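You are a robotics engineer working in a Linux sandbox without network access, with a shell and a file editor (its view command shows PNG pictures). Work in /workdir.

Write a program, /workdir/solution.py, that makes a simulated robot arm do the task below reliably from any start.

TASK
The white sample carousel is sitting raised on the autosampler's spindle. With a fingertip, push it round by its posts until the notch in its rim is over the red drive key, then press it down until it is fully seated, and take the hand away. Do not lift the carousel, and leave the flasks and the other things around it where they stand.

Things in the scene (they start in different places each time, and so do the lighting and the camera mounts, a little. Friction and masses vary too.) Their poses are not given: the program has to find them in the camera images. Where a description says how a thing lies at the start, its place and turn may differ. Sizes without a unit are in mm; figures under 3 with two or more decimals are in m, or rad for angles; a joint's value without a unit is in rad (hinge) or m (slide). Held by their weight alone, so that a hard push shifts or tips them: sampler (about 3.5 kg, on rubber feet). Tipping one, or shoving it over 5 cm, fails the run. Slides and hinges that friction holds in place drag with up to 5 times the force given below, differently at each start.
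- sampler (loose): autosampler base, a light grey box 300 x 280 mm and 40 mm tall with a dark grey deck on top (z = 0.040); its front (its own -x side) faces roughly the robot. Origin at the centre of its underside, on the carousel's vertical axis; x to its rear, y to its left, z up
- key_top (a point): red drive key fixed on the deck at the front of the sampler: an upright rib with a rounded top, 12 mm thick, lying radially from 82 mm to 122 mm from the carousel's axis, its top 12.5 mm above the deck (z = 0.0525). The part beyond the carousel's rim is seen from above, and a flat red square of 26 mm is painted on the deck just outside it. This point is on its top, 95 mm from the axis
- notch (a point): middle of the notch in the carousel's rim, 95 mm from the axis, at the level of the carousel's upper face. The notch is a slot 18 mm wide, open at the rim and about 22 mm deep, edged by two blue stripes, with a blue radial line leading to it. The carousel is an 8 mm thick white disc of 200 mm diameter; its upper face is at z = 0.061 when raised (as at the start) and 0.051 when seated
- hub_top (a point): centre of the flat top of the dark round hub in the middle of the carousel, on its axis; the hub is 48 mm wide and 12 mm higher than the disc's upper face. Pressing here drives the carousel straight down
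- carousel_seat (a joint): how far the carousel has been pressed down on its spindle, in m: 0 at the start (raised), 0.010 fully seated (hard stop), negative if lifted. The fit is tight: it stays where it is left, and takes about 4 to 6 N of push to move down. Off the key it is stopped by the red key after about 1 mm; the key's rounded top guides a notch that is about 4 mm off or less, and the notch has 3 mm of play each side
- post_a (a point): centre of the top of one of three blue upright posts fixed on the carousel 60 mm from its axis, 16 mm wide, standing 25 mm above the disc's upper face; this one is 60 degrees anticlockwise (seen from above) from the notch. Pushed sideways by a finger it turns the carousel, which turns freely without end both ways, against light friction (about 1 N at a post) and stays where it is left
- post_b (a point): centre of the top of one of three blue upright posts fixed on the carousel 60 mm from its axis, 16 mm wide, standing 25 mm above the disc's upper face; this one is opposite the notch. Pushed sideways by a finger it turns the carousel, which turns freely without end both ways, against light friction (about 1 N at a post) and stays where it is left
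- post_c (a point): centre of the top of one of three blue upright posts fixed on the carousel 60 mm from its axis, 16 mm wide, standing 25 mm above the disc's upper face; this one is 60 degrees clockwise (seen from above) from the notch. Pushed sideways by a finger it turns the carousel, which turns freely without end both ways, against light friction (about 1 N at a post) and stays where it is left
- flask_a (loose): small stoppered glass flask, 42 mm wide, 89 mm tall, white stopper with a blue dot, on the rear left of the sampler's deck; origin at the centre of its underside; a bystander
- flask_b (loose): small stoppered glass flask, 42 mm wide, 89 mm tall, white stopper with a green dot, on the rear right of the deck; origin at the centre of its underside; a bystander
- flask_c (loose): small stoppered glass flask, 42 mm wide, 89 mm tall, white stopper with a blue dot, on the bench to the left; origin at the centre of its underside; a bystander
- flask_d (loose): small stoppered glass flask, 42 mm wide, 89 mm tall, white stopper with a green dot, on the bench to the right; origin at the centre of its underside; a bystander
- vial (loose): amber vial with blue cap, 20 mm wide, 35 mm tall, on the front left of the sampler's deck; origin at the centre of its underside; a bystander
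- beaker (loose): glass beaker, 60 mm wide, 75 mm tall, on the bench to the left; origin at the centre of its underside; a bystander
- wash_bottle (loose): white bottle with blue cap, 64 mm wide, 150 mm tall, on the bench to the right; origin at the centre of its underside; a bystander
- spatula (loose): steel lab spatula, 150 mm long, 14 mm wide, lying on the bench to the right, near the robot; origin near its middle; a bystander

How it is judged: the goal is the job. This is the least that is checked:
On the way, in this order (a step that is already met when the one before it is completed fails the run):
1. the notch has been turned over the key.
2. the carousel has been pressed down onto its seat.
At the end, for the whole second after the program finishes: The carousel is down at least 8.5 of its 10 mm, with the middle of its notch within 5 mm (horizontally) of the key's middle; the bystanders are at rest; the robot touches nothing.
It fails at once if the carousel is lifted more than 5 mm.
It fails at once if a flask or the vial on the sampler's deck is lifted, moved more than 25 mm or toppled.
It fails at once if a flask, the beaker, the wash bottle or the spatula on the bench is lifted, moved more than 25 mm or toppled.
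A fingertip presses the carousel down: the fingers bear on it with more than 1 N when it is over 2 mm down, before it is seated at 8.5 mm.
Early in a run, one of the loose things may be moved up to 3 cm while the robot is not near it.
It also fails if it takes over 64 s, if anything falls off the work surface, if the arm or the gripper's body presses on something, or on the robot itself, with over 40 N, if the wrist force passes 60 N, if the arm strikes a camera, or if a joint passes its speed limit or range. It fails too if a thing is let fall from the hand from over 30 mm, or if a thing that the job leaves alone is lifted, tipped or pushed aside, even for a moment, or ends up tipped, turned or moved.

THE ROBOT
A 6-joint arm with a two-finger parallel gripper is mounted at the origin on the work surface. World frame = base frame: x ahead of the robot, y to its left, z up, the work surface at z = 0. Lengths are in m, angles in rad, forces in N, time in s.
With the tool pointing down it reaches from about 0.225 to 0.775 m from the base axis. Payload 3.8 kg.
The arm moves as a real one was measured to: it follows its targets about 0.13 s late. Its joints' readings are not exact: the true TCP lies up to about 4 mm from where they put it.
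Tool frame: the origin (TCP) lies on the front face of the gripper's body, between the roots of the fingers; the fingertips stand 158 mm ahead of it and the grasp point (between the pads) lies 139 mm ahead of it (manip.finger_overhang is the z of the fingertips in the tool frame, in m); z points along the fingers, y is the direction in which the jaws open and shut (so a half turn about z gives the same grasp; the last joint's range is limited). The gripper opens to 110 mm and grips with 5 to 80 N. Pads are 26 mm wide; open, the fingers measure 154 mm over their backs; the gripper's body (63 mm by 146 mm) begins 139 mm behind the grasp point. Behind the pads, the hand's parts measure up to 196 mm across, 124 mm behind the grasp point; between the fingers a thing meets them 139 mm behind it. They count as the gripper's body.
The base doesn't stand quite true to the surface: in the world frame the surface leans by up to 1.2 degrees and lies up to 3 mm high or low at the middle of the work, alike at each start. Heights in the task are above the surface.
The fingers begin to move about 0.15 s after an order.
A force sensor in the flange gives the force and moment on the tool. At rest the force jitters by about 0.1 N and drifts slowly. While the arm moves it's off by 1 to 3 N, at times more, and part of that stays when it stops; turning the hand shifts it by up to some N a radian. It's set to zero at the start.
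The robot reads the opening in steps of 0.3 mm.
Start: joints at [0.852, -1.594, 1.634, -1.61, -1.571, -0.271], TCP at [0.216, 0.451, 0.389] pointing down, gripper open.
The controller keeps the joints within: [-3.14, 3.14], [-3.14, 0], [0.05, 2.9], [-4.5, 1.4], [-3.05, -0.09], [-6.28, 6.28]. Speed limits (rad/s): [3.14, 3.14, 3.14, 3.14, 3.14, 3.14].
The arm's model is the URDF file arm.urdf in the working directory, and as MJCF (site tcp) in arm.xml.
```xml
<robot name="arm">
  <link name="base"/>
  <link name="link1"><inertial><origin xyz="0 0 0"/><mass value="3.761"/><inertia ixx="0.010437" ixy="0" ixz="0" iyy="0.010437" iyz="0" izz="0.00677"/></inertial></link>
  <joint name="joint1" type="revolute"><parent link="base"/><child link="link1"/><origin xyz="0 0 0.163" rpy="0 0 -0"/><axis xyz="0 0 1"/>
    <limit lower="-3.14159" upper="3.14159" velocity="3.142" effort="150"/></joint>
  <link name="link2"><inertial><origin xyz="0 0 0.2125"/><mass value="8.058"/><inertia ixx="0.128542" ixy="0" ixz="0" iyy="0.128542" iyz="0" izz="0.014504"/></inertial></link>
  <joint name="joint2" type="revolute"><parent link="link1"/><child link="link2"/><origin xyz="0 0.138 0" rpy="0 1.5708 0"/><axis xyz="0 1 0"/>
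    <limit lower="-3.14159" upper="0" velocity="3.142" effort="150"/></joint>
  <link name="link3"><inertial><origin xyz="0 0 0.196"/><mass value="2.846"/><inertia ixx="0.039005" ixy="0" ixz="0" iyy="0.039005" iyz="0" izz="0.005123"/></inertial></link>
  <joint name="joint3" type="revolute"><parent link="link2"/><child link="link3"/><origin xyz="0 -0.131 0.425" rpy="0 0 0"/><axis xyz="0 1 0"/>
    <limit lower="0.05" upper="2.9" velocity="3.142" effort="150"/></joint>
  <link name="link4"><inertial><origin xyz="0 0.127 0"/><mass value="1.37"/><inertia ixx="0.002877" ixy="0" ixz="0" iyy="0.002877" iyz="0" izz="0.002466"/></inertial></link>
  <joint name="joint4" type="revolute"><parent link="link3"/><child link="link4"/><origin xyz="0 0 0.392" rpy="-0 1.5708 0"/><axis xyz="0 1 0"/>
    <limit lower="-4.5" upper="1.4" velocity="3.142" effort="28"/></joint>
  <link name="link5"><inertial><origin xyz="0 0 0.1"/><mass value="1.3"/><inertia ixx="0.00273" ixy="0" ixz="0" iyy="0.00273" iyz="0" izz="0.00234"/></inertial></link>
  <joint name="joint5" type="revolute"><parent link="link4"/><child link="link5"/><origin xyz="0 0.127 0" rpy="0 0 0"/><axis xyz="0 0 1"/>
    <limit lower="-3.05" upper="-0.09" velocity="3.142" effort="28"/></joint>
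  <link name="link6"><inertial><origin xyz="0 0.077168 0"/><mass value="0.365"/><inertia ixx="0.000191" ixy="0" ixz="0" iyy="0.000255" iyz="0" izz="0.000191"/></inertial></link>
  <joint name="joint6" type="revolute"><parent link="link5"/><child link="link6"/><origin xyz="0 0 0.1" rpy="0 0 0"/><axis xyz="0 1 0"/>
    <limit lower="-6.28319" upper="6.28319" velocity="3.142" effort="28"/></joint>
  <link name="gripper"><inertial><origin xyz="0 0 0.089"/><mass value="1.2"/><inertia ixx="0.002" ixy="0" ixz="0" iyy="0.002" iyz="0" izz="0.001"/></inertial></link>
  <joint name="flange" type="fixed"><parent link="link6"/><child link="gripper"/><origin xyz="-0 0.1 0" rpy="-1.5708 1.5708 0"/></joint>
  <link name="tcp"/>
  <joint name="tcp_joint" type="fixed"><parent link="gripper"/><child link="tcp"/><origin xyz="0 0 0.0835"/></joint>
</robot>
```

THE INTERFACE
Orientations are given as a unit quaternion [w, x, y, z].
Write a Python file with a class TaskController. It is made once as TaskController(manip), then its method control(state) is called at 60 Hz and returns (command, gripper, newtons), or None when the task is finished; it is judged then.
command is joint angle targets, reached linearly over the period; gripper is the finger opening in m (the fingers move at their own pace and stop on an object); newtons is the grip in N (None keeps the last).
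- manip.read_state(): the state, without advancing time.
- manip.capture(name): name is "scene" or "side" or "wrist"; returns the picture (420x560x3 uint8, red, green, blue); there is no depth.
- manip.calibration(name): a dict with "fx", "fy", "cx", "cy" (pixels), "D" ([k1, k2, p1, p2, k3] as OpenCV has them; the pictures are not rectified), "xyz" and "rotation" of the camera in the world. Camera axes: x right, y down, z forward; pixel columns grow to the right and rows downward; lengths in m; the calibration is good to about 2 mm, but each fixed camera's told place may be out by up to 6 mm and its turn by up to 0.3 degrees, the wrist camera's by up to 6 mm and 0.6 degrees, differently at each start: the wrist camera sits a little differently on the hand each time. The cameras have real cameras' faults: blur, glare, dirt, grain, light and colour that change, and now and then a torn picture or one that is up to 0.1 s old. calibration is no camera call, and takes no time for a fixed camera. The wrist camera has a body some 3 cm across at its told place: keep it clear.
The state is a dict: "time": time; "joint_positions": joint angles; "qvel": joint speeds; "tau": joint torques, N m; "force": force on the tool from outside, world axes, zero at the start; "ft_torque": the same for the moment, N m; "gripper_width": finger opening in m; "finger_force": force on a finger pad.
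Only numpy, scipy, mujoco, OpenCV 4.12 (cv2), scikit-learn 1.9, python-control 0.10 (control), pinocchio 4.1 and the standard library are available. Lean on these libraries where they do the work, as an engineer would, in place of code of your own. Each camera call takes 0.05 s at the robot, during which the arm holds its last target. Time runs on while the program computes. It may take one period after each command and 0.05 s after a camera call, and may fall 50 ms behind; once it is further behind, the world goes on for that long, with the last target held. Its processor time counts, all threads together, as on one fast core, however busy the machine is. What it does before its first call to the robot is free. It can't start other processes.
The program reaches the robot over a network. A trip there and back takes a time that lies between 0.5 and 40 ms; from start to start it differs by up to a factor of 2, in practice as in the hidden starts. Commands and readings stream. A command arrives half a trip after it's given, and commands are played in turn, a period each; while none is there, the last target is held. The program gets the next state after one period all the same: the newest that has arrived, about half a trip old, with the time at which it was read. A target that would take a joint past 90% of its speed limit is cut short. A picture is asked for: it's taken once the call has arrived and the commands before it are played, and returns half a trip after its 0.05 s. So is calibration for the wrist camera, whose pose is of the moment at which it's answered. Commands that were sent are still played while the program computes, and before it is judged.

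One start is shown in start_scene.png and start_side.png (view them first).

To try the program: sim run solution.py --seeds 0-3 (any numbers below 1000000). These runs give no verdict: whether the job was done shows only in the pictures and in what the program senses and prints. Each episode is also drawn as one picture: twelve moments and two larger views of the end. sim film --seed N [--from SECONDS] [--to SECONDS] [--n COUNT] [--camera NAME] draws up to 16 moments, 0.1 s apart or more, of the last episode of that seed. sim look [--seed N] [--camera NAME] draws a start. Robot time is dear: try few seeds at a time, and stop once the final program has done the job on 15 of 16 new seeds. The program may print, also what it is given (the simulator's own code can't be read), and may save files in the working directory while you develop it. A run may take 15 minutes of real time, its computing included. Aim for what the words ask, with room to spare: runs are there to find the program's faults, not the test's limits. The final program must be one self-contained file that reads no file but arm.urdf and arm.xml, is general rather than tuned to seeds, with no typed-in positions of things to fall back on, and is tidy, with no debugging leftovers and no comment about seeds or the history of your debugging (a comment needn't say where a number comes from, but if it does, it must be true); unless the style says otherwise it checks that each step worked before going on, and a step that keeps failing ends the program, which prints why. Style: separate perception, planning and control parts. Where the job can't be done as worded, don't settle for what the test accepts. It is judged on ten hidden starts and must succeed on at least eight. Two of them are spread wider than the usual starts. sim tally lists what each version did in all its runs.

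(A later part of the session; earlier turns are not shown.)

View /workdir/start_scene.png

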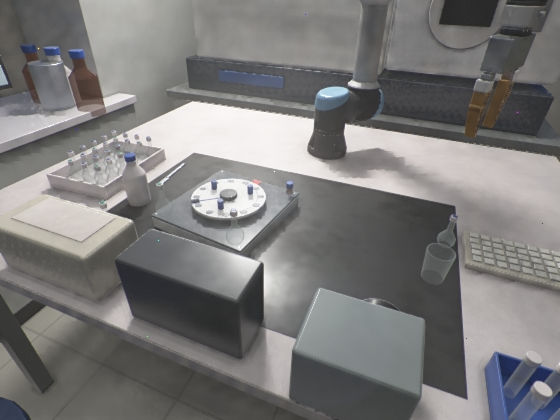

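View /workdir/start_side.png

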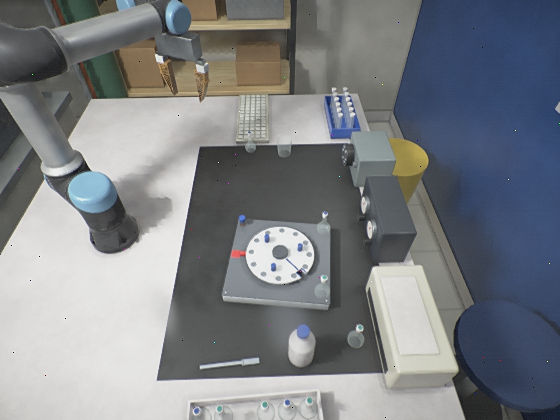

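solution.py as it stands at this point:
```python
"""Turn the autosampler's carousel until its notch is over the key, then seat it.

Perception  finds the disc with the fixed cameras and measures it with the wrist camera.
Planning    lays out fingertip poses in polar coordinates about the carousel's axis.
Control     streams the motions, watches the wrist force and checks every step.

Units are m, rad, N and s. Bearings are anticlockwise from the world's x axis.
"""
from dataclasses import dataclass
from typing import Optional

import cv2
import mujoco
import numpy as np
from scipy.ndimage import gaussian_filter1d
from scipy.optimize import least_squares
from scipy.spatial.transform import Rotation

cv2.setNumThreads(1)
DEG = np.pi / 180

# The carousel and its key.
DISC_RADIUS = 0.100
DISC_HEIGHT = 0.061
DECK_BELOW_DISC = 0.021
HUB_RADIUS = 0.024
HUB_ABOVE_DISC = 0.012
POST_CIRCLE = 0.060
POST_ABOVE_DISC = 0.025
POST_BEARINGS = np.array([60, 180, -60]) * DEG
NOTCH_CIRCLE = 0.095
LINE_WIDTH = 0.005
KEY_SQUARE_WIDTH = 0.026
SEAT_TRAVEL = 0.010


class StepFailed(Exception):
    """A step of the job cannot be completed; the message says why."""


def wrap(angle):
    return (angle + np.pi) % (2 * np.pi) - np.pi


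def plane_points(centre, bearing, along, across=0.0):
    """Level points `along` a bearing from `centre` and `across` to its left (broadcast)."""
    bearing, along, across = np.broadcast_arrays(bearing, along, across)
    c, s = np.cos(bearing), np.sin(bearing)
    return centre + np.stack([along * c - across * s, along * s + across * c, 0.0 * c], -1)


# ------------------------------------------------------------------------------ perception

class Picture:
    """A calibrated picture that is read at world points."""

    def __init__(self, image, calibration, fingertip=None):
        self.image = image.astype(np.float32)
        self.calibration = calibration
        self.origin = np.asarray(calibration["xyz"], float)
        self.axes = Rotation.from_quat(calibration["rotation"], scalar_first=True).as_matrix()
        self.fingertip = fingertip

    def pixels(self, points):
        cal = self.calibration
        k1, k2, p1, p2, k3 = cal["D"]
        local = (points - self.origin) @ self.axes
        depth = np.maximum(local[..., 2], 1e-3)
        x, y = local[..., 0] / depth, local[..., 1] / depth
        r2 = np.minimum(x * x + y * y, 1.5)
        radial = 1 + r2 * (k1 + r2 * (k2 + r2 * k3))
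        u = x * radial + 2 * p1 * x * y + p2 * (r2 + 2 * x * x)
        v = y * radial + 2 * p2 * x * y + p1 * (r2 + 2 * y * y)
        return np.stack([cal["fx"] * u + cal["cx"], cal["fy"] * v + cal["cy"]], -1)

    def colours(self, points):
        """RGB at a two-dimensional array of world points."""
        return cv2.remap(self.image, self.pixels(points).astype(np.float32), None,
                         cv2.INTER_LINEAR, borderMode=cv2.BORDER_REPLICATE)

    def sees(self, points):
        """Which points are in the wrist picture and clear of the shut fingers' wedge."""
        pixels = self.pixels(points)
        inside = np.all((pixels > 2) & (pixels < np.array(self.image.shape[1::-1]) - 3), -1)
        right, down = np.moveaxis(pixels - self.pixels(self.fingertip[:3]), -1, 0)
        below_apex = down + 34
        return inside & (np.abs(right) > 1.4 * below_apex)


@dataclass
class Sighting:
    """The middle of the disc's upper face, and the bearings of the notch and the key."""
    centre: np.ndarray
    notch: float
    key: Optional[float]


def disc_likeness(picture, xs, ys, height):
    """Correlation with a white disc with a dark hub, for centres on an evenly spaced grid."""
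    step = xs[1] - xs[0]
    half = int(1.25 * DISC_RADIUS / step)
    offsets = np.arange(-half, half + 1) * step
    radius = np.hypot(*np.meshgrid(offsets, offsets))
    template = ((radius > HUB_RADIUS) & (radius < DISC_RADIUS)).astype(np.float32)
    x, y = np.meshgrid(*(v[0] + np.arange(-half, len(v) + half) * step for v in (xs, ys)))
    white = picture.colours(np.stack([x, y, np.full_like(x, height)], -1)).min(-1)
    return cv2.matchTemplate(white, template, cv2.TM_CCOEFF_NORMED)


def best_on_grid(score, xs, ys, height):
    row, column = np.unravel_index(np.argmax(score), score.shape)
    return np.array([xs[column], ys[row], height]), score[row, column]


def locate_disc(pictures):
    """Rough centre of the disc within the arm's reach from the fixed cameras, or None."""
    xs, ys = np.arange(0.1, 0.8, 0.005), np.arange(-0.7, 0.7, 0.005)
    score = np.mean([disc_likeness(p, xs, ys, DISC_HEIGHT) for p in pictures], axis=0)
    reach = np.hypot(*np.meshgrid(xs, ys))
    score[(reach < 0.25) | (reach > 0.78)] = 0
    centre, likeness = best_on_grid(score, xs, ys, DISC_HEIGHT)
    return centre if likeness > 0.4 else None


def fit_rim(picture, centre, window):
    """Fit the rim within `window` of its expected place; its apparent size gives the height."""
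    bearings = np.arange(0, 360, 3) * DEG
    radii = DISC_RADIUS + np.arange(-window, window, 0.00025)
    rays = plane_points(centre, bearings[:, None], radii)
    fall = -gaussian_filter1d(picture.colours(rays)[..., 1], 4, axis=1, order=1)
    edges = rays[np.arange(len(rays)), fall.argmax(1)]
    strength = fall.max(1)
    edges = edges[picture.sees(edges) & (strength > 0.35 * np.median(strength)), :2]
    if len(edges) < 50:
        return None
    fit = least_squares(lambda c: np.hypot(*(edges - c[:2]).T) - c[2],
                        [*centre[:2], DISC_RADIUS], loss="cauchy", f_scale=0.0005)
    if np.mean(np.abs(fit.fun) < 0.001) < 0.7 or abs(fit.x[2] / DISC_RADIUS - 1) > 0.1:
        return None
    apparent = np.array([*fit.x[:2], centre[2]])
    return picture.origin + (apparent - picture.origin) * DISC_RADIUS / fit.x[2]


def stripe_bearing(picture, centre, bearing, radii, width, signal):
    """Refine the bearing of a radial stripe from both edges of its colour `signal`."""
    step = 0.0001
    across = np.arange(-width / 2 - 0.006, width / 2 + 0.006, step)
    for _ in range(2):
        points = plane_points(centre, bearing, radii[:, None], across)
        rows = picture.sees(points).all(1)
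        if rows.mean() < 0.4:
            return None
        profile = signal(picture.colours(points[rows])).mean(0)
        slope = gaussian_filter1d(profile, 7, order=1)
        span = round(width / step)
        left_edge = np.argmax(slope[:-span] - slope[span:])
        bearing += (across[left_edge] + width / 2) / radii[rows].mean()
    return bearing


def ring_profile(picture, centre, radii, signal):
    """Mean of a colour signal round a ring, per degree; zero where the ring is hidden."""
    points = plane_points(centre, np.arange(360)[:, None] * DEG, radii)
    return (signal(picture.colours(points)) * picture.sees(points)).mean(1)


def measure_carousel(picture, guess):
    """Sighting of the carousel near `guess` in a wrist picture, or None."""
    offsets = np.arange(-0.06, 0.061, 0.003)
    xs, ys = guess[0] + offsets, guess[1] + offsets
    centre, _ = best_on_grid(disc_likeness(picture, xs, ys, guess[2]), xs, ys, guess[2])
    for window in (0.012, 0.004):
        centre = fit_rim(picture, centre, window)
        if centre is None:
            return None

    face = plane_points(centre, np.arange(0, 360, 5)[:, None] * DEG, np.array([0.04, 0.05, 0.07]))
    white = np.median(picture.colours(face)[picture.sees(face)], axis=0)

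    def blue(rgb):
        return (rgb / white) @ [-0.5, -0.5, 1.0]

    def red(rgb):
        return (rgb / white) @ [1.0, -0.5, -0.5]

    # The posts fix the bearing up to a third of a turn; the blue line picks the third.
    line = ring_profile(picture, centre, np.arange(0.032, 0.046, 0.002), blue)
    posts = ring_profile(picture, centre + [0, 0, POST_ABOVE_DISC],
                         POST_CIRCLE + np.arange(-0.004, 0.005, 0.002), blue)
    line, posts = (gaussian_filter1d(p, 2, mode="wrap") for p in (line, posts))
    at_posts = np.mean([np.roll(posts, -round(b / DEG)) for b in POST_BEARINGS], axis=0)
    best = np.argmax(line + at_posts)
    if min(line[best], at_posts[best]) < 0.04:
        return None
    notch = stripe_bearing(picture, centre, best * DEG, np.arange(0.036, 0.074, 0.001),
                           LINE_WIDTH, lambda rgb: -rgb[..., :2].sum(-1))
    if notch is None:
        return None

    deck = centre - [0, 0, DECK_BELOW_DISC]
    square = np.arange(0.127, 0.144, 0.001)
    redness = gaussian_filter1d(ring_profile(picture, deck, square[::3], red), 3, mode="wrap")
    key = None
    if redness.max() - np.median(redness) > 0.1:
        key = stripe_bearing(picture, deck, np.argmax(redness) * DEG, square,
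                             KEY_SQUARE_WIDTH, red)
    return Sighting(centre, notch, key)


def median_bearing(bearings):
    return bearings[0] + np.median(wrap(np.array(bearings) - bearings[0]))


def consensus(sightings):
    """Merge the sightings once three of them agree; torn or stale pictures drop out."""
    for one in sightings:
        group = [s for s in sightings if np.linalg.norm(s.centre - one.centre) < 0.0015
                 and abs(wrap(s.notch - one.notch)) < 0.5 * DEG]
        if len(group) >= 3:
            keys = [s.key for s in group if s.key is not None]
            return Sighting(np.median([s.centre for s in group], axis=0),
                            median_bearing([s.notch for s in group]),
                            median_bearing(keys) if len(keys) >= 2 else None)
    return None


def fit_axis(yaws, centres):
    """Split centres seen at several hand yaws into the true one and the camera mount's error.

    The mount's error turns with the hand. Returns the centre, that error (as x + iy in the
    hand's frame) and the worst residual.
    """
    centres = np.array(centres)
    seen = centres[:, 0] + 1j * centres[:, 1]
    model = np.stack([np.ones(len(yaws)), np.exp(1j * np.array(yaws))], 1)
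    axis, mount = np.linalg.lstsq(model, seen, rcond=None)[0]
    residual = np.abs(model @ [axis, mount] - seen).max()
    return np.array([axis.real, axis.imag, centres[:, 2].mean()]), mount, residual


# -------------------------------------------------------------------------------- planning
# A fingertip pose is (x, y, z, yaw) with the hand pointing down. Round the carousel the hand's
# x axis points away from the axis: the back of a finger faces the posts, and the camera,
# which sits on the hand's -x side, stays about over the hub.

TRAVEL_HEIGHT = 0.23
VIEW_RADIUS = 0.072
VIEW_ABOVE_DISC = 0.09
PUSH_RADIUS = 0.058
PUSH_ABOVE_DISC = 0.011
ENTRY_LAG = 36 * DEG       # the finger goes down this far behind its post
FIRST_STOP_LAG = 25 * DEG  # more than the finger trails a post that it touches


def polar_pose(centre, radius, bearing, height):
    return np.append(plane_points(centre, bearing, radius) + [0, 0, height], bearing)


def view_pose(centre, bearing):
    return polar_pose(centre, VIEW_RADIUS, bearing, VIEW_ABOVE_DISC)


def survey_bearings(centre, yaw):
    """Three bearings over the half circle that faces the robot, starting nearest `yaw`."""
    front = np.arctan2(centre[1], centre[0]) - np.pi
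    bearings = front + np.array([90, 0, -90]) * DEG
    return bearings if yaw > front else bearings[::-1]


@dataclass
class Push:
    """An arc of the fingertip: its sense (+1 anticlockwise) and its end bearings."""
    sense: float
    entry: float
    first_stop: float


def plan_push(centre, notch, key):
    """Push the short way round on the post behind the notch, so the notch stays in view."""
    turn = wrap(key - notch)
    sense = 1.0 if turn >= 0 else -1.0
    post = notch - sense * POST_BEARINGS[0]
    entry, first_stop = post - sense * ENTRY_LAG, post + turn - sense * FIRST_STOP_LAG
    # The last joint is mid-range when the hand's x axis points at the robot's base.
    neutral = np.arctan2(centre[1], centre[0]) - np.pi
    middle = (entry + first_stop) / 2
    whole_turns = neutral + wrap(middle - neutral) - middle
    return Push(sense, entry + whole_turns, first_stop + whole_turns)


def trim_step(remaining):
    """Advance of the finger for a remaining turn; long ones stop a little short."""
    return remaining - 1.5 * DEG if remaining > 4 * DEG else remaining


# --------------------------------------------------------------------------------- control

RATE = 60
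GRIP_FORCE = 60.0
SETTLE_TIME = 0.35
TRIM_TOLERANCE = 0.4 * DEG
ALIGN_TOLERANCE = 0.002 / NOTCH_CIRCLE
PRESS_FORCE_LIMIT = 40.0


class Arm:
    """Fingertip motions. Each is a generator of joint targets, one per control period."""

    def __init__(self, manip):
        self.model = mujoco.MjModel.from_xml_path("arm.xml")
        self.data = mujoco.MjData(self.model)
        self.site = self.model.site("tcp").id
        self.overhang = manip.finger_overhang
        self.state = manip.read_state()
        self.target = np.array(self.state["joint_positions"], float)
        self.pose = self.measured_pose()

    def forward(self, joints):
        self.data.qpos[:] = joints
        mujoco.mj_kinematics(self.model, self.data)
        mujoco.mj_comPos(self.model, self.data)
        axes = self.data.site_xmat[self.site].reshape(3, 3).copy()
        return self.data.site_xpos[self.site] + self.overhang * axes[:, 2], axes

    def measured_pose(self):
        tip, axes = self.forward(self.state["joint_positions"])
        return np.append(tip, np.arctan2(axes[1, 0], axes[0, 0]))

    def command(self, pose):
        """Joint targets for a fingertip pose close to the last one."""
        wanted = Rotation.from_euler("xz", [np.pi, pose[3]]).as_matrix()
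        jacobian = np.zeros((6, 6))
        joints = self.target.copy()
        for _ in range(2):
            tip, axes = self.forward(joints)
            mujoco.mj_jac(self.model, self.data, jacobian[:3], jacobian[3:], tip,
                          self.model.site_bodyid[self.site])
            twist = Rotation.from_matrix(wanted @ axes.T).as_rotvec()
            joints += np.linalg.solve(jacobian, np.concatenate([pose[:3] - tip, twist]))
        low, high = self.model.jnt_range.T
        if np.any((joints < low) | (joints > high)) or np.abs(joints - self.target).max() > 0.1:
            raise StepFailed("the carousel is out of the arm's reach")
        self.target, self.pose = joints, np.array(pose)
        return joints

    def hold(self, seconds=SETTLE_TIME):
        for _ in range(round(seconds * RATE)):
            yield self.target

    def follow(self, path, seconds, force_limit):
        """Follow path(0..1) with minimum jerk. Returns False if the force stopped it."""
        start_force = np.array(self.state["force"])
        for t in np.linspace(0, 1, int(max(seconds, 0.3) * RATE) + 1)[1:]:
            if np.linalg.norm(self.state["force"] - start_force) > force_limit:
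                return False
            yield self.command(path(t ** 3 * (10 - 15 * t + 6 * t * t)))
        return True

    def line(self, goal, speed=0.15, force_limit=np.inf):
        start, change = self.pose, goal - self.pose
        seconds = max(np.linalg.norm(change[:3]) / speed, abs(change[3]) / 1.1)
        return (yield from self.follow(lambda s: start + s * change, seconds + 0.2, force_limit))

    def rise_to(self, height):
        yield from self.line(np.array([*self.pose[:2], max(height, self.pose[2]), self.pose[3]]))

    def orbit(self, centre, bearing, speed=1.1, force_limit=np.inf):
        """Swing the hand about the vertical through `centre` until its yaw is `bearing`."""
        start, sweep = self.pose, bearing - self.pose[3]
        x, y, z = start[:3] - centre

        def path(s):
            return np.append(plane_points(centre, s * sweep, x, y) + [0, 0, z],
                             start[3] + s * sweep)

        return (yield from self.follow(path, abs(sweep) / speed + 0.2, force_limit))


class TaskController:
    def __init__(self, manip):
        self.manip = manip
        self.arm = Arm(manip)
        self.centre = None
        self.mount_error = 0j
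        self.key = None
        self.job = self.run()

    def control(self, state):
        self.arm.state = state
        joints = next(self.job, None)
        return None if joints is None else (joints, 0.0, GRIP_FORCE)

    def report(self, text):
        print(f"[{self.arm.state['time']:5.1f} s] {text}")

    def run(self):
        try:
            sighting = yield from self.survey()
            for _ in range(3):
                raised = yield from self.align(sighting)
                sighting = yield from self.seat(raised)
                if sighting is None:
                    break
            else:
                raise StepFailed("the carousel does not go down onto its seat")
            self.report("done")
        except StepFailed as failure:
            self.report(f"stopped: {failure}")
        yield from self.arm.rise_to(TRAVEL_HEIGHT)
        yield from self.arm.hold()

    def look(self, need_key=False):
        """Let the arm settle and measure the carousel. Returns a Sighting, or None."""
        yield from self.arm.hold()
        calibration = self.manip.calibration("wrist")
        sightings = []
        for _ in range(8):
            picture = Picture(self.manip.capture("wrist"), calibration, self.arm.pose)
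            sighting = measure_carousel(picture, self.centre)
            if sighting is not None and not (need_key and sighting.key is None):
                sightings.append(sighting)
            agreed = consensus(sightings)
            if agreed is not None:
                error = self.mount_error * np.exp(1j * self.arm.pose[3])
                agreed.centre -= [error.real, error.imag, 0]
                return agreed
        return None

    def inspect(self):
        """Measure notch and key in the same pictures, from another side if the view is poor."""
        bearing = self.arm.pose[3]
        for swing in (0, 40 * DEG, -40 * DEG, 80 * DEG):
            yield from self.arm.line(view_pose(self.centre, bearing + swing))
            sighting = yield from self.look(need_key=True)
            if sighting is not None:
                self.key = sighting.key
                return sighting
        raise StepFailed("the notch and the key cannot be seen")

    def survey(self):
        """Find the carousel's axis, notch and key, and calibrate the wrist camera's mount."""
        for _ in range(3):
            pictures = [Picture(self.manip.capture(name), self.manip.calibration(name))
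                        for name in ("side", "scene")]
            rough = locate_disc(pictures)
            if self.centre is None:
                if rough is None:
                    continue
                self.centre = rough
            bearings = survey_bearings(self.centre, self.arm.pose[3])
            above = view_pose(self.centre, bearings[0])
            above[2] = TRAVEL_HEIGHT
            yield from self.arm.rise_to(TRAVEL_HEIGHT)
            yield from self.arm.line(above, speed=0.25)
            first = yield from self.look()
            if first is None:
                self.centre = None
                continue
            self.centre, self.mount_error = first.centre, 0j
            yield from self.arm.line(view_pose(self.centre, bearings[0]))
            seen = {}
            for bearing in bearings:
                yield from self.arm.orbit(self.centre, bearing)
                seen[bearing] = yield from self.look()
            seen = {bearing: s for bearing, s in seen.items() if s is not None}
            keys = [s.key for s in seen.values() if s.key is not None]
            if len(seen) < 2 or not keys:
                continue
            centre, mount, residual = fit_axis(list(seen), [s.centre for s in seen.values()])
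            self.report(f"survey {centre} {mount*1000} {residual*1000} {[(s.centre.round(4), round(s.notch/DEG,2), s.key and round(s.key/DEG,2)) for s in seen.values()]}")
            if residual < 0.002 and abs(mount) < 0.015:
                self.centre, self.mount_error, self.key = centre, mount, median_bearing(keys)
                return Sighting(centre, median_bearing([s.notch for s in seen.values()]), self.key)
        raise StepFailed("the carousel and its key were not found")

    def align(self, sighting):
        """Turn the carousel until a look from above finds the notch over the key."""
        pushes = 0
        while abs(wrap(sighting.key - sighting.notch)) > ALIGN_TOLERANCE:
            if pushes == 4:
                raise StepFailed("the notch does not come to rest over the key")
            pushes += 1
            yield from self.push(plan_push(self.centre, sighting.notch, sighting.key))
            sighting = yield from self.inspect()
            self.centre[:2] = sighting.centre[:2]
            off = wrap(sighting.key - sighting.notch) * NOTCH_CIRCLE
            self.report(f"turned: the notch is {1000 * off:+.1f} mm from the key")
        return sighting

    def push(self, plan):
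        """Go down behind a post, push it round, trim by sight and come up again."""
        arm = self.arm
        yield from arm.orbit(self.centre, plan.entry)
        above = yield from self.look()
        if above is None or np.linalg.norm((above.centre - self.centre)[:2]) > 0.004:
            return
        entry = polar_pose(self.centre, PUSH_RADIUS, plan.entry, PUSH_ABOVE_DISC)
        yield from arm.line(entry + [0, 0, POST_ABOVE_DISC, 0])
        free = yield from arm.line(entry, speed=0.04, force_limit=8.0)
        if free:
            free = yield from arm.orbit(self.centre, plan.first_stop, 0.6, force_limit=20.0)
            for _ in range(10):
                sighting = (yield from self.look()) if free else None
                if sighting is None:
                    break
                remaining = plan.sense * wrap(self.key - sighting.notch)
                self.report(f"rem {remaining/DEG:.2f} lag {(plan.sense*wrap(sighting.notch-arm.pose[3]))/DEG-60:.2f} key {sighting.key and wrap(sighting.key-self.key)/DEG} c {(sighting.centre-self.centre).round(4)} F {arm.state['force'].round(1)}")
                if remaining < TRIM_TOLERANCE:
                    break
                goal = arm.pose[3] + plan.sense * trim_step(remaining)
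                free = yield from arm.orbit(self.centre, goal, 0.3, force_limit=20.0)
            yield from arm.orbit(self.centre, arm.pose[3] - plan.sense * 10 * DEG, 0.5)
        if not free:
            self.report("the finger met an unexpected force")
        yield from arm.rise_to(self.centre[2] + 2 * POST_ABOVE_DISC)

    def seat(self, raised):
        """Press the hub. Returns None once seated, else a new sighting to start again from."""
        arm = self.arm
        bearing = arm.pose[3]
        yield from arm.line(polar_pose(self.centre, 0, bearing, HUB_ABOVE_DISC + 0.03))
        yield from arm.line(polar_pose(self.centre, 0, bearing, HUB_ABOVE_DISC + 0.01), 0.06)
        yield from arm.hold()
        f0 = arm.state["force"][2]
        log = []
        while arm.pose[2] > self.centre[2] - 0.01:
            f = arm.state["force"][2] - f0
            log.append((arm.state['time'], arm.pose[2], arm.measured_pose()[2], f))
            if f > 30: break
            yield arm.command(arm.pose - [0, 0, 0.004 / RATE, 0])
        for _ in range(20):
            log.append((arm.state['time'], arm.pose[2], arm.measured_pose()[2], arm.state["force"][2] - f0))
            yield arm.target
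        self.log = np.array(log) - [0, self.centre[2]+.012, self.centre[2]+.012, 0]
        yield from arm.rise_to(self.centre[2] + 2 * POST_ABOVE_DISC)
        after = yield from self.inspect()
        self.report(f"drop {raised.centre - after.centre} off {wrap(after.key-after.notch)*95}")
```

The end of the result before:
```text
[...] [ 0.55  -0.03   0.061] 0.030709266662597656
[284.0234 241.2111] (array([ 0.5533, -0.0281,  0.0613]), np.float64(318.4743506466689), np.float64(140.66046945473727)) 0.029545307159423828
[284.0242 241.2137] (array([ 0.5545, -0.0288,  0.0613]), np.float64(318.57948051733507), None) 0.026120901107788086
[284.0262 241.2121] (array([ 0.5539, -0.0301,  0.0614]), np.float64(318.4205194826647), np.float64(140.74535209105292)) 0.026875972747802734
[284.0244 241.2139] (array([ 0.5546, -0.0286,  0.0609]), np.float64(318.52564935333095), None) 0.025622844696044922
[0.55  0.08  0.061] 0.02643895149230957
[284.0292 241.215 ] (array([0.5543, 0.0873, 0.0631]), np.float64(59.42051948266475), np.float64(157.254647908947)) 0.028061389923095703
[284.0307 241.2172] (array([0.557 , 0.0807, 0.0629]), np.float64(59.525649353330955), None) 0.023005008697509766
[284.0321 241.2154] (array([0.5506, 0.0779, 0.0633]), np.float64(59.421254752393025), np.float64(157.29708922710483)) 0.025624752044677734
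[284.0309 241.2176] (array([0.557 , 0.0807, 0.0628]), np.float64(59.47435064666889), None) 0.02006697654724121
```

```bash
cd /workdir; cat > dev_tail.py <<'E'

import pickle
_Base = TaskController
_P = Picture.__init__
_pics = []
def _init(s, image, cal, tip=None):
    _pics.append((image, cal, tip)); _P(s, image, cal, tip)
Picture.__init__ = _init
class TaskController(_Base):
    trace = []
    def control(self, st):
        out = super().control(st)
        self.trace.append(np.r_[st['time'], self.arm.pose, self.arm.measured_pose(), st['force'], st['gripper_width']])
        if out is None:
            name = 'data/r_%d_%d.pkl' % tuple(1000 * self.centre[:2]) if self.centre is not None else 'data/r_none.pkl'
            print(name)
            pickle.dump((_pics, np.array(self.trace), self.centre), open(name, 'wb'))
        return out
E
cat solution.py dev_tail.py > dev.py; sim run dev.py --seeds 4-5; python3 -c "import matplotlib"
```

```text
seed 4: ran (39.08 s)
  peaks (forces smoothed over 0.04 s; joint_speed as a share of its limit): {'wrist_N': 36.01, 'joint_speed': 0.66}
  printed:
    [  9.7 s] survey [ 0.55358212 -0.02906897  0.06110859] (-0.9871657786783435-0.7473851700935481j) 0.10088086777501644 [(array([ 0.553 , -0.028 ,  0.0612]), np.float64(318.68), np.float64(140.62)), (array([ 0.5545, -0.0284,  0.0609]), np.float64(318.58), np.float64(140.69)), (array([ 0.5543, -0.0302,  0.0613]), np.float64(318.21), np.float64(140.75))]
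    [ 23.3 s] rem 7.62 lag 17.38 key -0.07581120953384433 c [ 0.0004  0.     -0.0001] F [ 0.5 -0.2  0.2]
    [ 24.5 s] rem 1.52 lag 17.36 key -0.07581120953384433 c [ 0.0004 -0.     -0.0001] F [0.3 0.7 0.1]
    [ 25.4 s] rem 0.10 lag 17.27 key -0.07581120953384433 c [ 0.0004 -0.     -0.0001] F [-0.3  0.3 -0.2]
    [ 27.5 s] turned: the notch is -0.1 mm from the key
    [ 36.4 s] drop [-6.95763208e-05  6.85627890e-05  1.00491709e-02] off 0.1007135575943785
    [ 36.4 s] done
    data/r_553_-29.pkl
seed 5: ran (33.93 s)
  peaks (forces smoothed over 0.04 s; joint_speed as a share of its limit): {'wrist_N': 35.45, 'joint_speed': 0.63}
  printed:
    [  9.3 s] survey [0.55240071 0.08264112 0.06308121] (-4.647201254636558+1.8330514203474961j) 0.07531268369772752 [(array([0.5536, 0.0875, 0.0631]), np.float64(59.47), np.float64(157.25)), (array([0.5572, 0.0815, 0.0627]), np.float64(59.47), None), (array([0.5513, 0.0777, 0.0634]), np.float64(59.32), np.float64(157.3))]
    [ 17.7 s] rem 7.80 lag 17.20 key 0.021220659078905732 c [ 0.0002 -0.0002  0.0001] F [ 2.2 -4.1 -0. ]
    [ 18.8 s] rem 1.59 lag 17.11 key 0.021220659078905732 c [ 0.0002 -0.0001  0.0001] F [ 2.7 -4.2  0.5]
    [ 19.8 s] rem -0.04 lag 17.15 key 0.021220659078905732 c [ 0.0002 -0.0001  0.0001] F [ 3.9 -4.3  0.8]
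    [ 21.8 s] turned: the notch is -0.3 mm from the key
    [ 31.3 s] drop [-8.08109138e-05  1.51454640e-05  1.01003075e-02] off -0.34539585457011857
    [ 31.3 s] done
    data/r_552_82.pkl
seed 4 drawn, picture: /workdir/pics/film_7_4.png
seed 5 drawn, picture: /workdir/pics/film_7_5.png
2 run
```

```bash
cd /workdir; cat > pl.py <<'E'
import pickle,sys,numpy as np,matplotlib.pyplot as plt
fs=sys.argv[1:]
fig,ax=plt.subplots(len(fs),3,figsize=(18,3.5*len(fs)),squeeze=False)
for a,f in zip(ax,fs):
    _,T,c=pickle.load(open(f,'rb'))
    a[0].plot(T[:,0],T[:,9:12]); a[0].set_ylim(-8,10); a[0].set_title(f)
    k=(np.hypot(*(T[:,1:3]-c[:2]).T)<.001)&(T[:,3]<c[2]+.024)
    a[1].plot((T[k,3]-c[2]-.012)*1e3,T[k,11],'.-');a[1].plot((T[k,7]-c[2]-.012)*1e3,T[k,11],'.-');a[1].grid()
    a[2].plot(T[k,0],T[k,9:12]);a[2].grid()
plt.tight_layout();plt.savefig('m.png',dpi=90)
E
python3 pl.py data/r_*
```

View /workdir/m.png

View /workdir/pics/film_7_5.png

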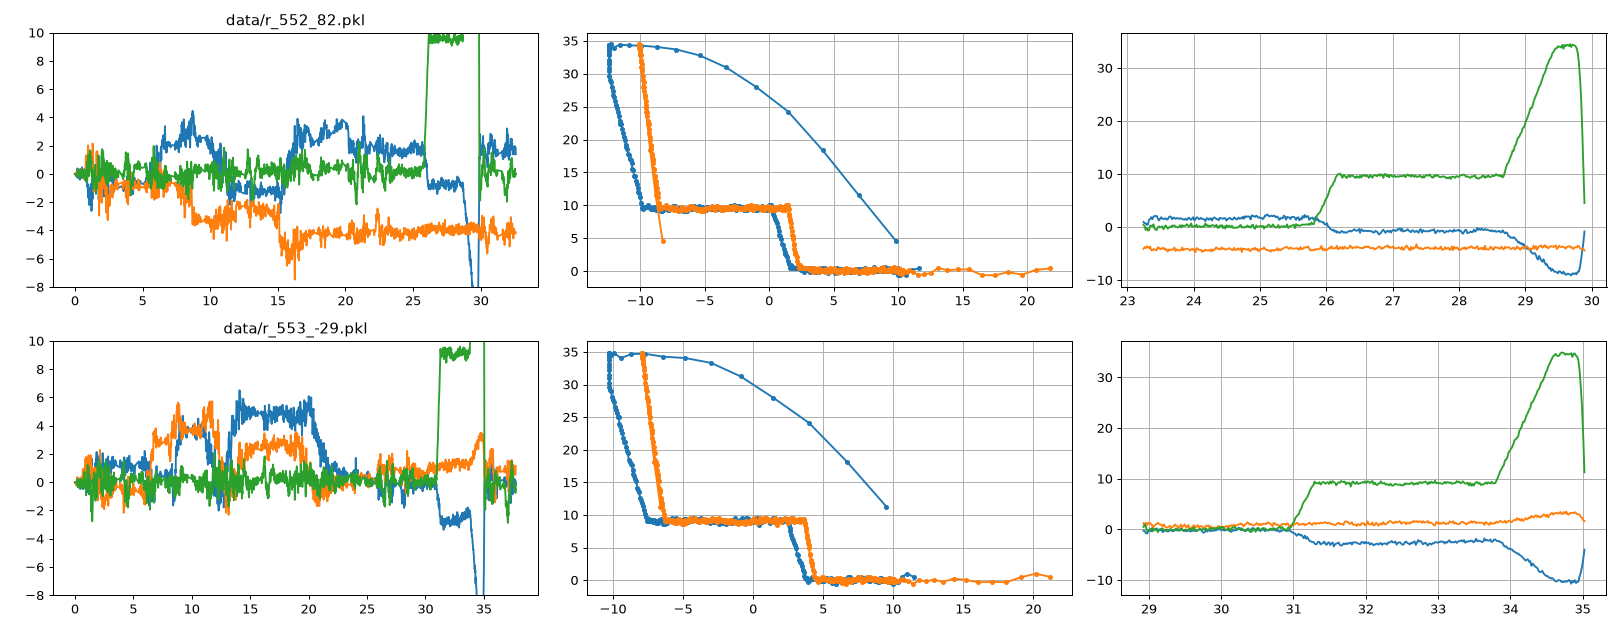

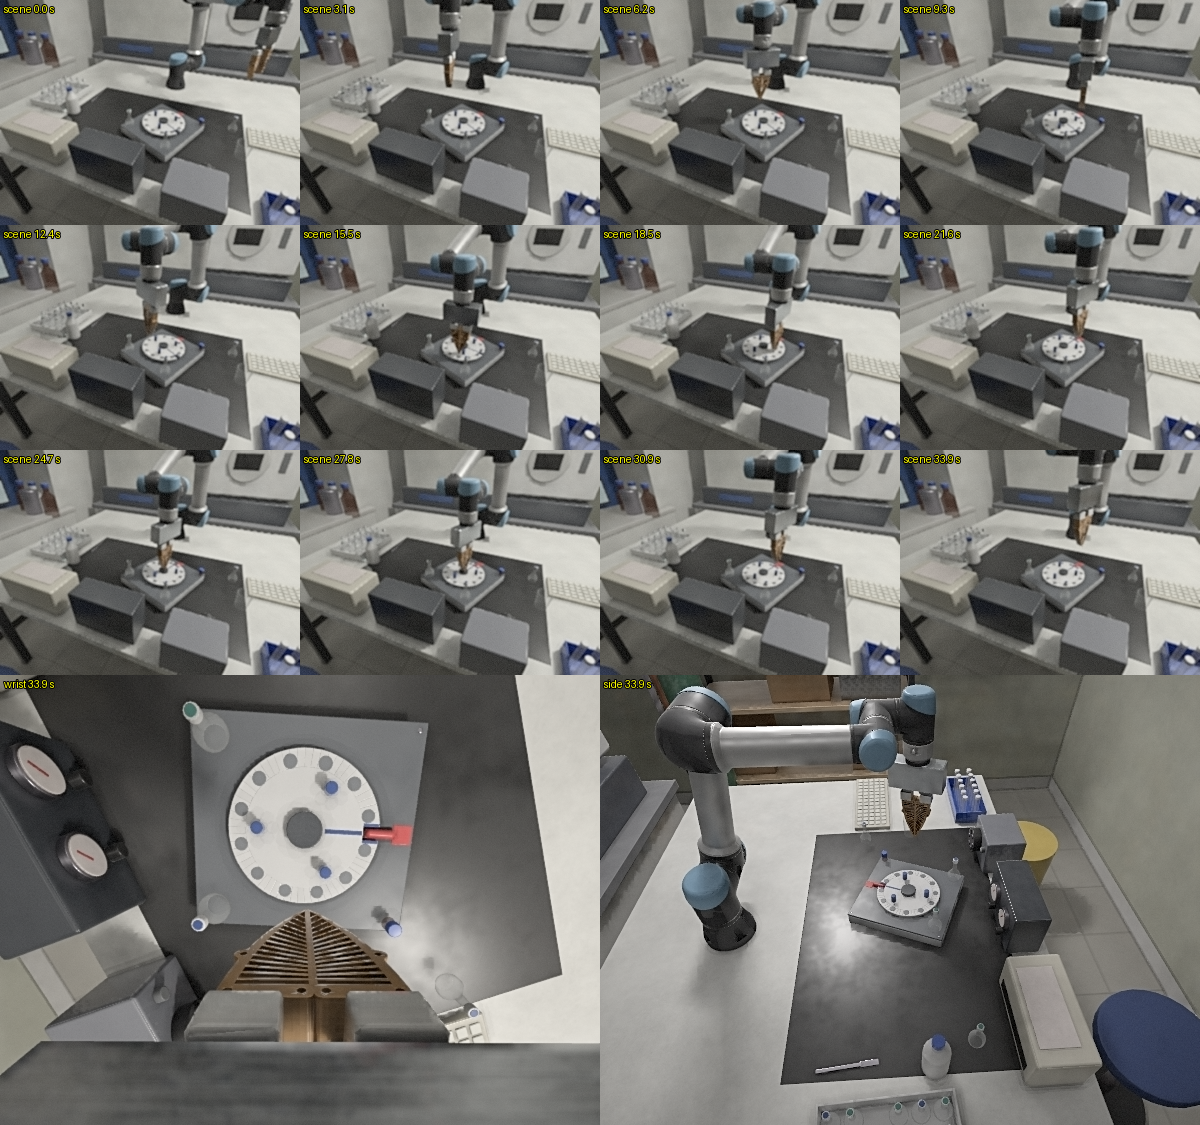

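```bash
cd /workdir; cat > ed.py <<'E'
s=open('solution.py').read()
def rep(a,b):
    global s
    assert s.count(a)==1,a
    s=s.replace(a,b)
rep('''def locate_disc(pictures):
    """Rough centre of the disc within the arm's reach from the fixed cameras, or None."""''','''def locate_disc(pictures, ruled_out):
    """Rough centre of the disc within the arm's reach from the fixed cameras, or None."""''')
rep('''    reach = np.hypot(*np.meshgrid(xs, ys))
    score[(reach < 0.25) | (reach > 0.78)] = 0
''','''    x, y = np.meshgrid(xs, ys)
    score[(np.hypot(x, y) < 0.25) | (np.hypot(x, y) > 0.78)] = 0
    for place in ruled_out:
        score[np.hypot(x - place[0], y - place[1]) < 0.05] = 0
''')
rep("likeness > 0.4 else","likeness > 0.3 else")
rep('''        below_apex = down + 34
        return inside & (np.abs(right) > 1.4 * below_apex)
''','''        return inside & (np.abs(right) > FINGER_WEDGE_SLOPE * (down + FINGER_WEDGE_APEX))
''')
rep('''- perception

''','''- perception

FINGER_WEDGE_APEX = 34     # pixels above the fingertip's told place, with room for mount error
FINGER_WEDGE_SLOPE = 1.4   # pixels of half-width per row below the apex


''')
rep("PUSH_ABOVE_DISC = 0.011","PUSH_ABOVE_DISC = 0.013")
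rep('''def survey_bearings(centre, yaw):
    """Three bearings over the half circle that faces the robot, starting nearest `yaw`."""
    front = np.arctan2(centre[1], centre[0]) - np.pi
    bearings = front + np.array([90, 0, -90]) * DEG
    return bearings if yaw > front else bearings[::-1]
''','''def neutral_bearing(centre):
    """The bearing of the robot's base: with this yaw the last joint is near mid-range."""
    return np.arctan2(centre[1], centre[0]) - np.pi


def survey_bearings(centre, yaw):
    """Three bearings over the half circle that faces the robot, starting nearest `yaw`."""
    neutral = neutral_bearing(centre)
    return neutral + np.copysign(90 * DEG, yaw - neutral) * np.array([1, 0, -1])


def inspection_bearings(centre, yaw):
    """The present bearing, then others that take the last joint away from its limits."""
    return yaw + np.copysign(45 * DEG, neutral_bearing(centre) - yaw) * np.arange(4)
''')
rep('''    # The last joint is mid-range when the hand's x axis points at the robot's base.
    neutral = np.arctan2(centre[1], centre[0]) - np.pi
''','''    neutral = neutral_bearing(centre)
''')
rep('''PRESS_FORCE_LIMIT = 40.0
''','''SEATED_OFFSET = 0.004
SEATED_DROP = 0.9 * SEAT_TRAVEL
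PRESS_SPEED = 0.005
TOUCH_FORCE = 2.5
HARD_STOP_RISE = 8.0       # force above the sliding friction that marks the seat
PRESS_FORCE_LIMIT = 40.0
DEADLINE = 60.0
''')
rep('''        return (yield from self.follow(path, abs(sweep) / speed + 0.2, force_limit))
''','''        return (yield from self.follow(path, abs(sweep) / speed + 0.2, force_limit))

    def press(self, lowest):
        """Creep down until the force climbs past the sliding friction, at most to `lowest`."""
        yield from self.hold()
        unloaded = self.state["force"][2]
        touch_height, sliding = None, 0.0
        while self.pose[2] > lowest:
            force = self.state["force"][2] - unloaded
            height = self.measured_pose()[2]
            if force > PRESS_FORCE_LIMIT:
                break
            if force < TOUCH_FORCE or touch_height is None:
                touch_height, sliding = height, 0.0
            elif touch_height - height < 0.6 * SEAT_TRAVEL:
                sliding = max(sliding, force)
            elif force > sliding + HARD_STOP_RISE:
                break
            yield self.command(self.pose - [0, 0, PRESS_SPEED / RATE, 0])
        yield from self.hold(0.2)
''')
s=s[:s.index("    def run(self):")]+'''    def run(self):
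        try:
            yield from self.find()
            sighting = yield from self.survey()
            for _ in range(3):
                yield from self.align(sighting)
                sighting = yield from self.seat()
                drop = self.centre[2] - sighting.centre[2]
                self.report(f"pressed: {1000 * drop:.1f} mm down, "
                            f"notch {1000 * sighting.offset:.1f} mm from the key")
                if drop > SEATED_DROP and sighting.offset < SEATED_OFFSET:
                    break
            else:
                raise StepFailed("the carousel does not go down onto its seat")
            self.report("done")
        except StepFailed as failure:
            self.report(f"stopped: {failure}")
        yield from self.arm.rise_to(TRAVEL_HEIGHT)
        yield from self.arm.hold()

    def look(self, need_key=False):
        """Let the arm settle and measure the carousel. Returns a Sighting, or None."""
        if self.arm.state["time"] > DEADLINE:
            raise StepFailed("out of time")
        yield from self.arm.hold()
        calibration = self.manip.calibration("wrist")
        sightings = []
        for _ in range(8):
            picture = Picture(self.manip.capture("wrist"), calibration, self.arm.pose)
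            sighting = measure_carousel(picture, self.centre)
            if sighting is not None and not (need_key and sighting.key is None):
                sightings.append(sighting)
            agreed = consensus(sightings)
            if agreed is not None:
                error = self.mount_error * np.exp(1j * self.arm.pose[3])
                agreed.centre -= [error.real, error.imag, 0]
                return agreed
        return None

    def find(self):
        """Bring the hand over the carousel; the wrist camera confirms the fixed ones' find."""
        ruled_out = []
        for _ in range(4):
            pictures = [Picture(self.manip.capture(name), self.manip.calibration(name))
                        for name in ("side", "scene")]
            self.centre = locate_disc(pictures, ruled_out)
            if self.centre is None:
                yield from self.arm.hold()
                continue
            for bearing in survey_bearings(self.centre, self.arm.pose[3])[:2]:
                above = view_pose(self.centre, bearing)
                above[2] = TRAVEL_HEIGHT
                yield from self.arm.line(above, speed=0.25)
                sighting = yield from self.look()
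                if sighting is not None:
                    self.centre = sighting.centre
                    return
            ruled_out.append(self.centre)
        raise StepFailed("the carousel was not found")

    def survey(self):
        """Measure the axis, the notch and the key, and calibrate the wrist camera's mount."""
        for _ in range(3):
            bearings = survey_bearings(self.centre, self.arm.pose[3])
            yield from self.arm.line(view_pose(self.centre, bearings[0]))
            yaws, seen = [], []
            for bearing in bearings:
                yield from self.arm.orbit(self.centre, bearing)
                sighting = yield from self.look()
                if sighting is not None:
                    yaws.append(bearing)
                    seen.append(sighting)
            keys = [s.key for s in seen if s.key is not None]
            if len(seen) < 2 or not keys:
                continue
            centre, mount_error, residual = fit_axis(yaws, [s.centre for s in seen])
            if residual < 0.0015 and abs(mount_error) < 0.015:
                self.centre, self.mount_error = centre, mount_error
                self.report(f"carousel at {np.round(centre, 3)}")
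                return Sighting(centre, median_bearing([s.notch for s in seen]),
                                median_bearing(keys))
            self.centre = seen[-1].centre
        raise StepFailed("the views of the carousel and its key are missing or disagree")

    def inspect(self):
        """Measure notch and key in the same pictures, from another side if the view is poor."""
        for bearing in inspection_bearings(self.centre, self.arm.pose[3]):
            yield from self.arm.line(view_pose(self.centre, bearing))
            sighting = yield from self.look(need_key=True)
            if sighting is not None:
                self.centre[:2] = sighting.centre[:2]
                return sighting
        raise StepFailed("the notch and the key cannot be seen")

    def align(self, sighting):
        """Turn the carousel until a look from above finds the notch over the key."""
        pushes = 0
        while sighting.offset > ALIGNED_OFFSET:
            if pushes == 4:
                raise StepFailed("the notch does not come to rest over the key")
            pushes += 1
            yield from self.push(plan_push(self.centre, sighting.notch, sighting.key))
            sighting = yield from self.inspect()
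            self.report(f"turned: notch {1000 * sighting.offset:.1f} mm from the key")

    def push(self, plan):
        """Go down behind a post, push it round, trim by sight and come up again."""
        arm = self.arm
        yield from arm.orbit(self.centre, plan.entry)
        above = yield from self.look()
        if above is not None and np.linalg.norm((above.centre - self.centre)[:2]) > 0.004:
            self.report("the sampler has moved")
            return
        entry = polar_pose(self.centre, PUSH_RADIUS, plan.entry, PUSH_ABOVE_DISC)
        yield from arm.line(entry + [0, 0, POST_ABOVE_DISC, 0])
        free = yield from arm.line(entry, speed=0.04, force_limit=8.0)
        if free:
            free = yield from arm.orbit(self.centre, plan.first_stop, 0.6, force_limit=20.0)
            if free:
                free = yield from self.trim(plan)
            yield from arm.orbit(self.centre, arm.pose[3] - plan.sense * BACK_OFF, 0.5)
        if not free:
            self.report("the finger met an unexpected force")
        yield from arm.rise_to(self.centre[2] + 2 * POST_ABOVE_DISC)

    def trim(self, plan):
        """Alternate looks and nudges up to the key. Returns False if the force stopped it."""
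        for _ in range(10):
            sighting = yield from self.look()
            if sighting is None:
                break
            key = plan.key if sighting.key is None else sighting.key
            remaining = plan.sense * wrap(key - sighting.notch)
            if not TRIM_TOLERANCE < remaining < FIRST_STOP_LAG:
                break
            goal = self.arm.pose[3] + plan.sense * trim_step(remaining)
            if not (yield from self.arm.orbit(self.centre, goal, 0.3, force_limit=20.0)):
                return False
        return True

    def seat(self):
        """Press on the hub, come up and return a new sighting."""
        arm = self.arm
        hub = polar_pose(self.centre, 0.0, arm.pose[3], HUB_ABOVE_DISC)
        yield from arm.line(hub + [0, 0, 0.03, 0])
        yield from arm.line(hub + [0, 0, HEIGHT_DOUBT, 0], speed=0.06, force_limit=8.0)
        yield from arm.press(lowest=hub[2] - SEAT_TRAVEL - HEIGHT_DOUBT)
        yield from arm.rise_to(self.centre[2] + 2 * POST_ABOVE_DISC)
        return (yield from self.inspect())
'''
rep("ALIGN_TOLERANCE = 0.002 / NOTCH_CIRCLE","ALIGNED_OFFSET = 0.002")
rep('''        self.centre = None
        self.mount_error = 0j
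        self.key = None
''','''        self.centre = None  # middle of the disc's upper face while it is raised
        self.mount_error = 0j
''')
rep('''    key: Optional[float]
''','''    key: Optional[float]

    @property
    def offset(self):
        """Distance round the rim between the notch and the key."""
        return abs(wrap(self.key - self.notch)) * NOTCH_CIRCLE
''')
rep('''touches

''','''touches
BACK_OFF = 10 * DEG        # the finger leaves the post before it rises
HEIGHT_DOUBT = 0.013       # allowance for the error of heights found by sight

''')
rep('''its sense (+1 anticlockwise) and its end bearings."""''','''its sense (+1 anticlockwise), its ends and the notch's goal."""''')
rep('''    first_stop: float
''','''    first_stop: float
    key: float
''')
rep("first_stop + whole_turns)","first_stop + whole_turns, key)")
open('solution.py','w').write(s)
E
python3 ed.py; cat solution.py dev_tail.py > dev.py; sim run dev.py --seeds 10-15
```

```text
seed 10: ran (34.92 s, 0.16 s of it while the program computed)
  peaks (forces smoothed over 0.04 s; joint_speed as a share of its limit): {'wrist_N': 23.7, 'joint_speed': 0.68}
  printed:
    [  9.8 s] carousel at [ 0.526 -0.159  0.063]
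    [ 23.9 s] turned: notch 0.0 mm from the key
    [ 32.2 s] pressed: 10.0 mm down, notch 0.3 mm from the key
    [ 32.2 s] done
    data/r_526_-158.pkl
seed 11: ran (34.97 s, 0.1 s of it while the program computed)
  peaks (forces smoothed over 0.04 s; joint_speed as a share of its limit): {'wrist_N': 24.24, 'joint_speed': 0.7}
  printed:
    [  9.4 s] carousel at [ 0.511 -0.045  0.063]
    [ 23.8 s] turned: notch 0.1 mm from the key
    [ 32.3 s] pressed: 9.6 mm down, notch 0.2 mm from the key
    [ 32.3 s] done
    data/r_511_-45.pkl
seed 12: ran (34.2 s, 0.09 s of it while the program computed)
  peaks (forces smoothed over 0.04 s; joint_speed as a share of its limit): {'wrist_N': 23.37, 'joint_speed': 0.7}
  printed:
    [  8.9 s] carousel at [0.556 0.141 0.069]
    [ 21.8 s] turned: notch 0.1 mm from the key
    [ 31.6 s] pressed: 10.2 mm down, notch 0.2 mm from the key
    [ 31.6 s] done
    data/r_555_140.pkl
seed 13: ran (34.93 s)
  peaks (forces smoothed over 0.04 s; joint_speed as a share of its limit): {'wrist_N': 23.58, 'joint_speed': 0.62}
  printed:
    [  9.2 s] carousel at [0.615 0.106 0.07 ]
    [ 22.5 s] turned: notch 0.1 mm from the key
    [ 32.2 s] pressed: 10.0 mm down, notch 0.3 mm from the key
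    [ 32.2 s] done
    data/r_614_105.pkl
seed 14: ran (33.51 s)
  peaks (forces smoothed over 0.04 s; joint_speed as a share of its limit): {'wrist_N': 24.98, 'joint_speed': 0.64}
  printed:
    [  9.2 s] carousel at [0.501 0.002 0.066]
    [ 21.6 s] turned: notch 0.2 mm from the key
    [ 30.9 s] pressed: 10.3 mm down, notch 0.4 mm from the key
    [ 30.9 s] done
    data/r_500_1.pkl
seed 15: ran (37.03 s)
  peaks (forces smoothed over 0.04 s; joint_speed as a share of its limit): {'wrist_N': 24.34, 'joint_speed': 0.67}
  printed:
    [  8.8 s] carousel at [0.522 0.197 0.068]
    [ 24.6 s] turned: notch 0.1 mm from the key
    [ 34.4 s] pressed: 10.2 mm down, notch 0.1 mm from the key
    [ 34.4 s] done
    data/r_521_196.pkl
seed 10 drawn, picture: /workdir/pics/film_13_10.png
seed 11 drawn, picture: /workdir/pics/film_13_11.png
seed 12 drawn, picture: /workdir/pics/film_13_12.png
seed 13 drawn, picture: /workdir/pics/film_13_13.png
seed 14 drawn, picture: /workdir/pics/film_13_14.png
seed 15 drawn, picture: /workdir/pics/film_13_15.png
6 run
```

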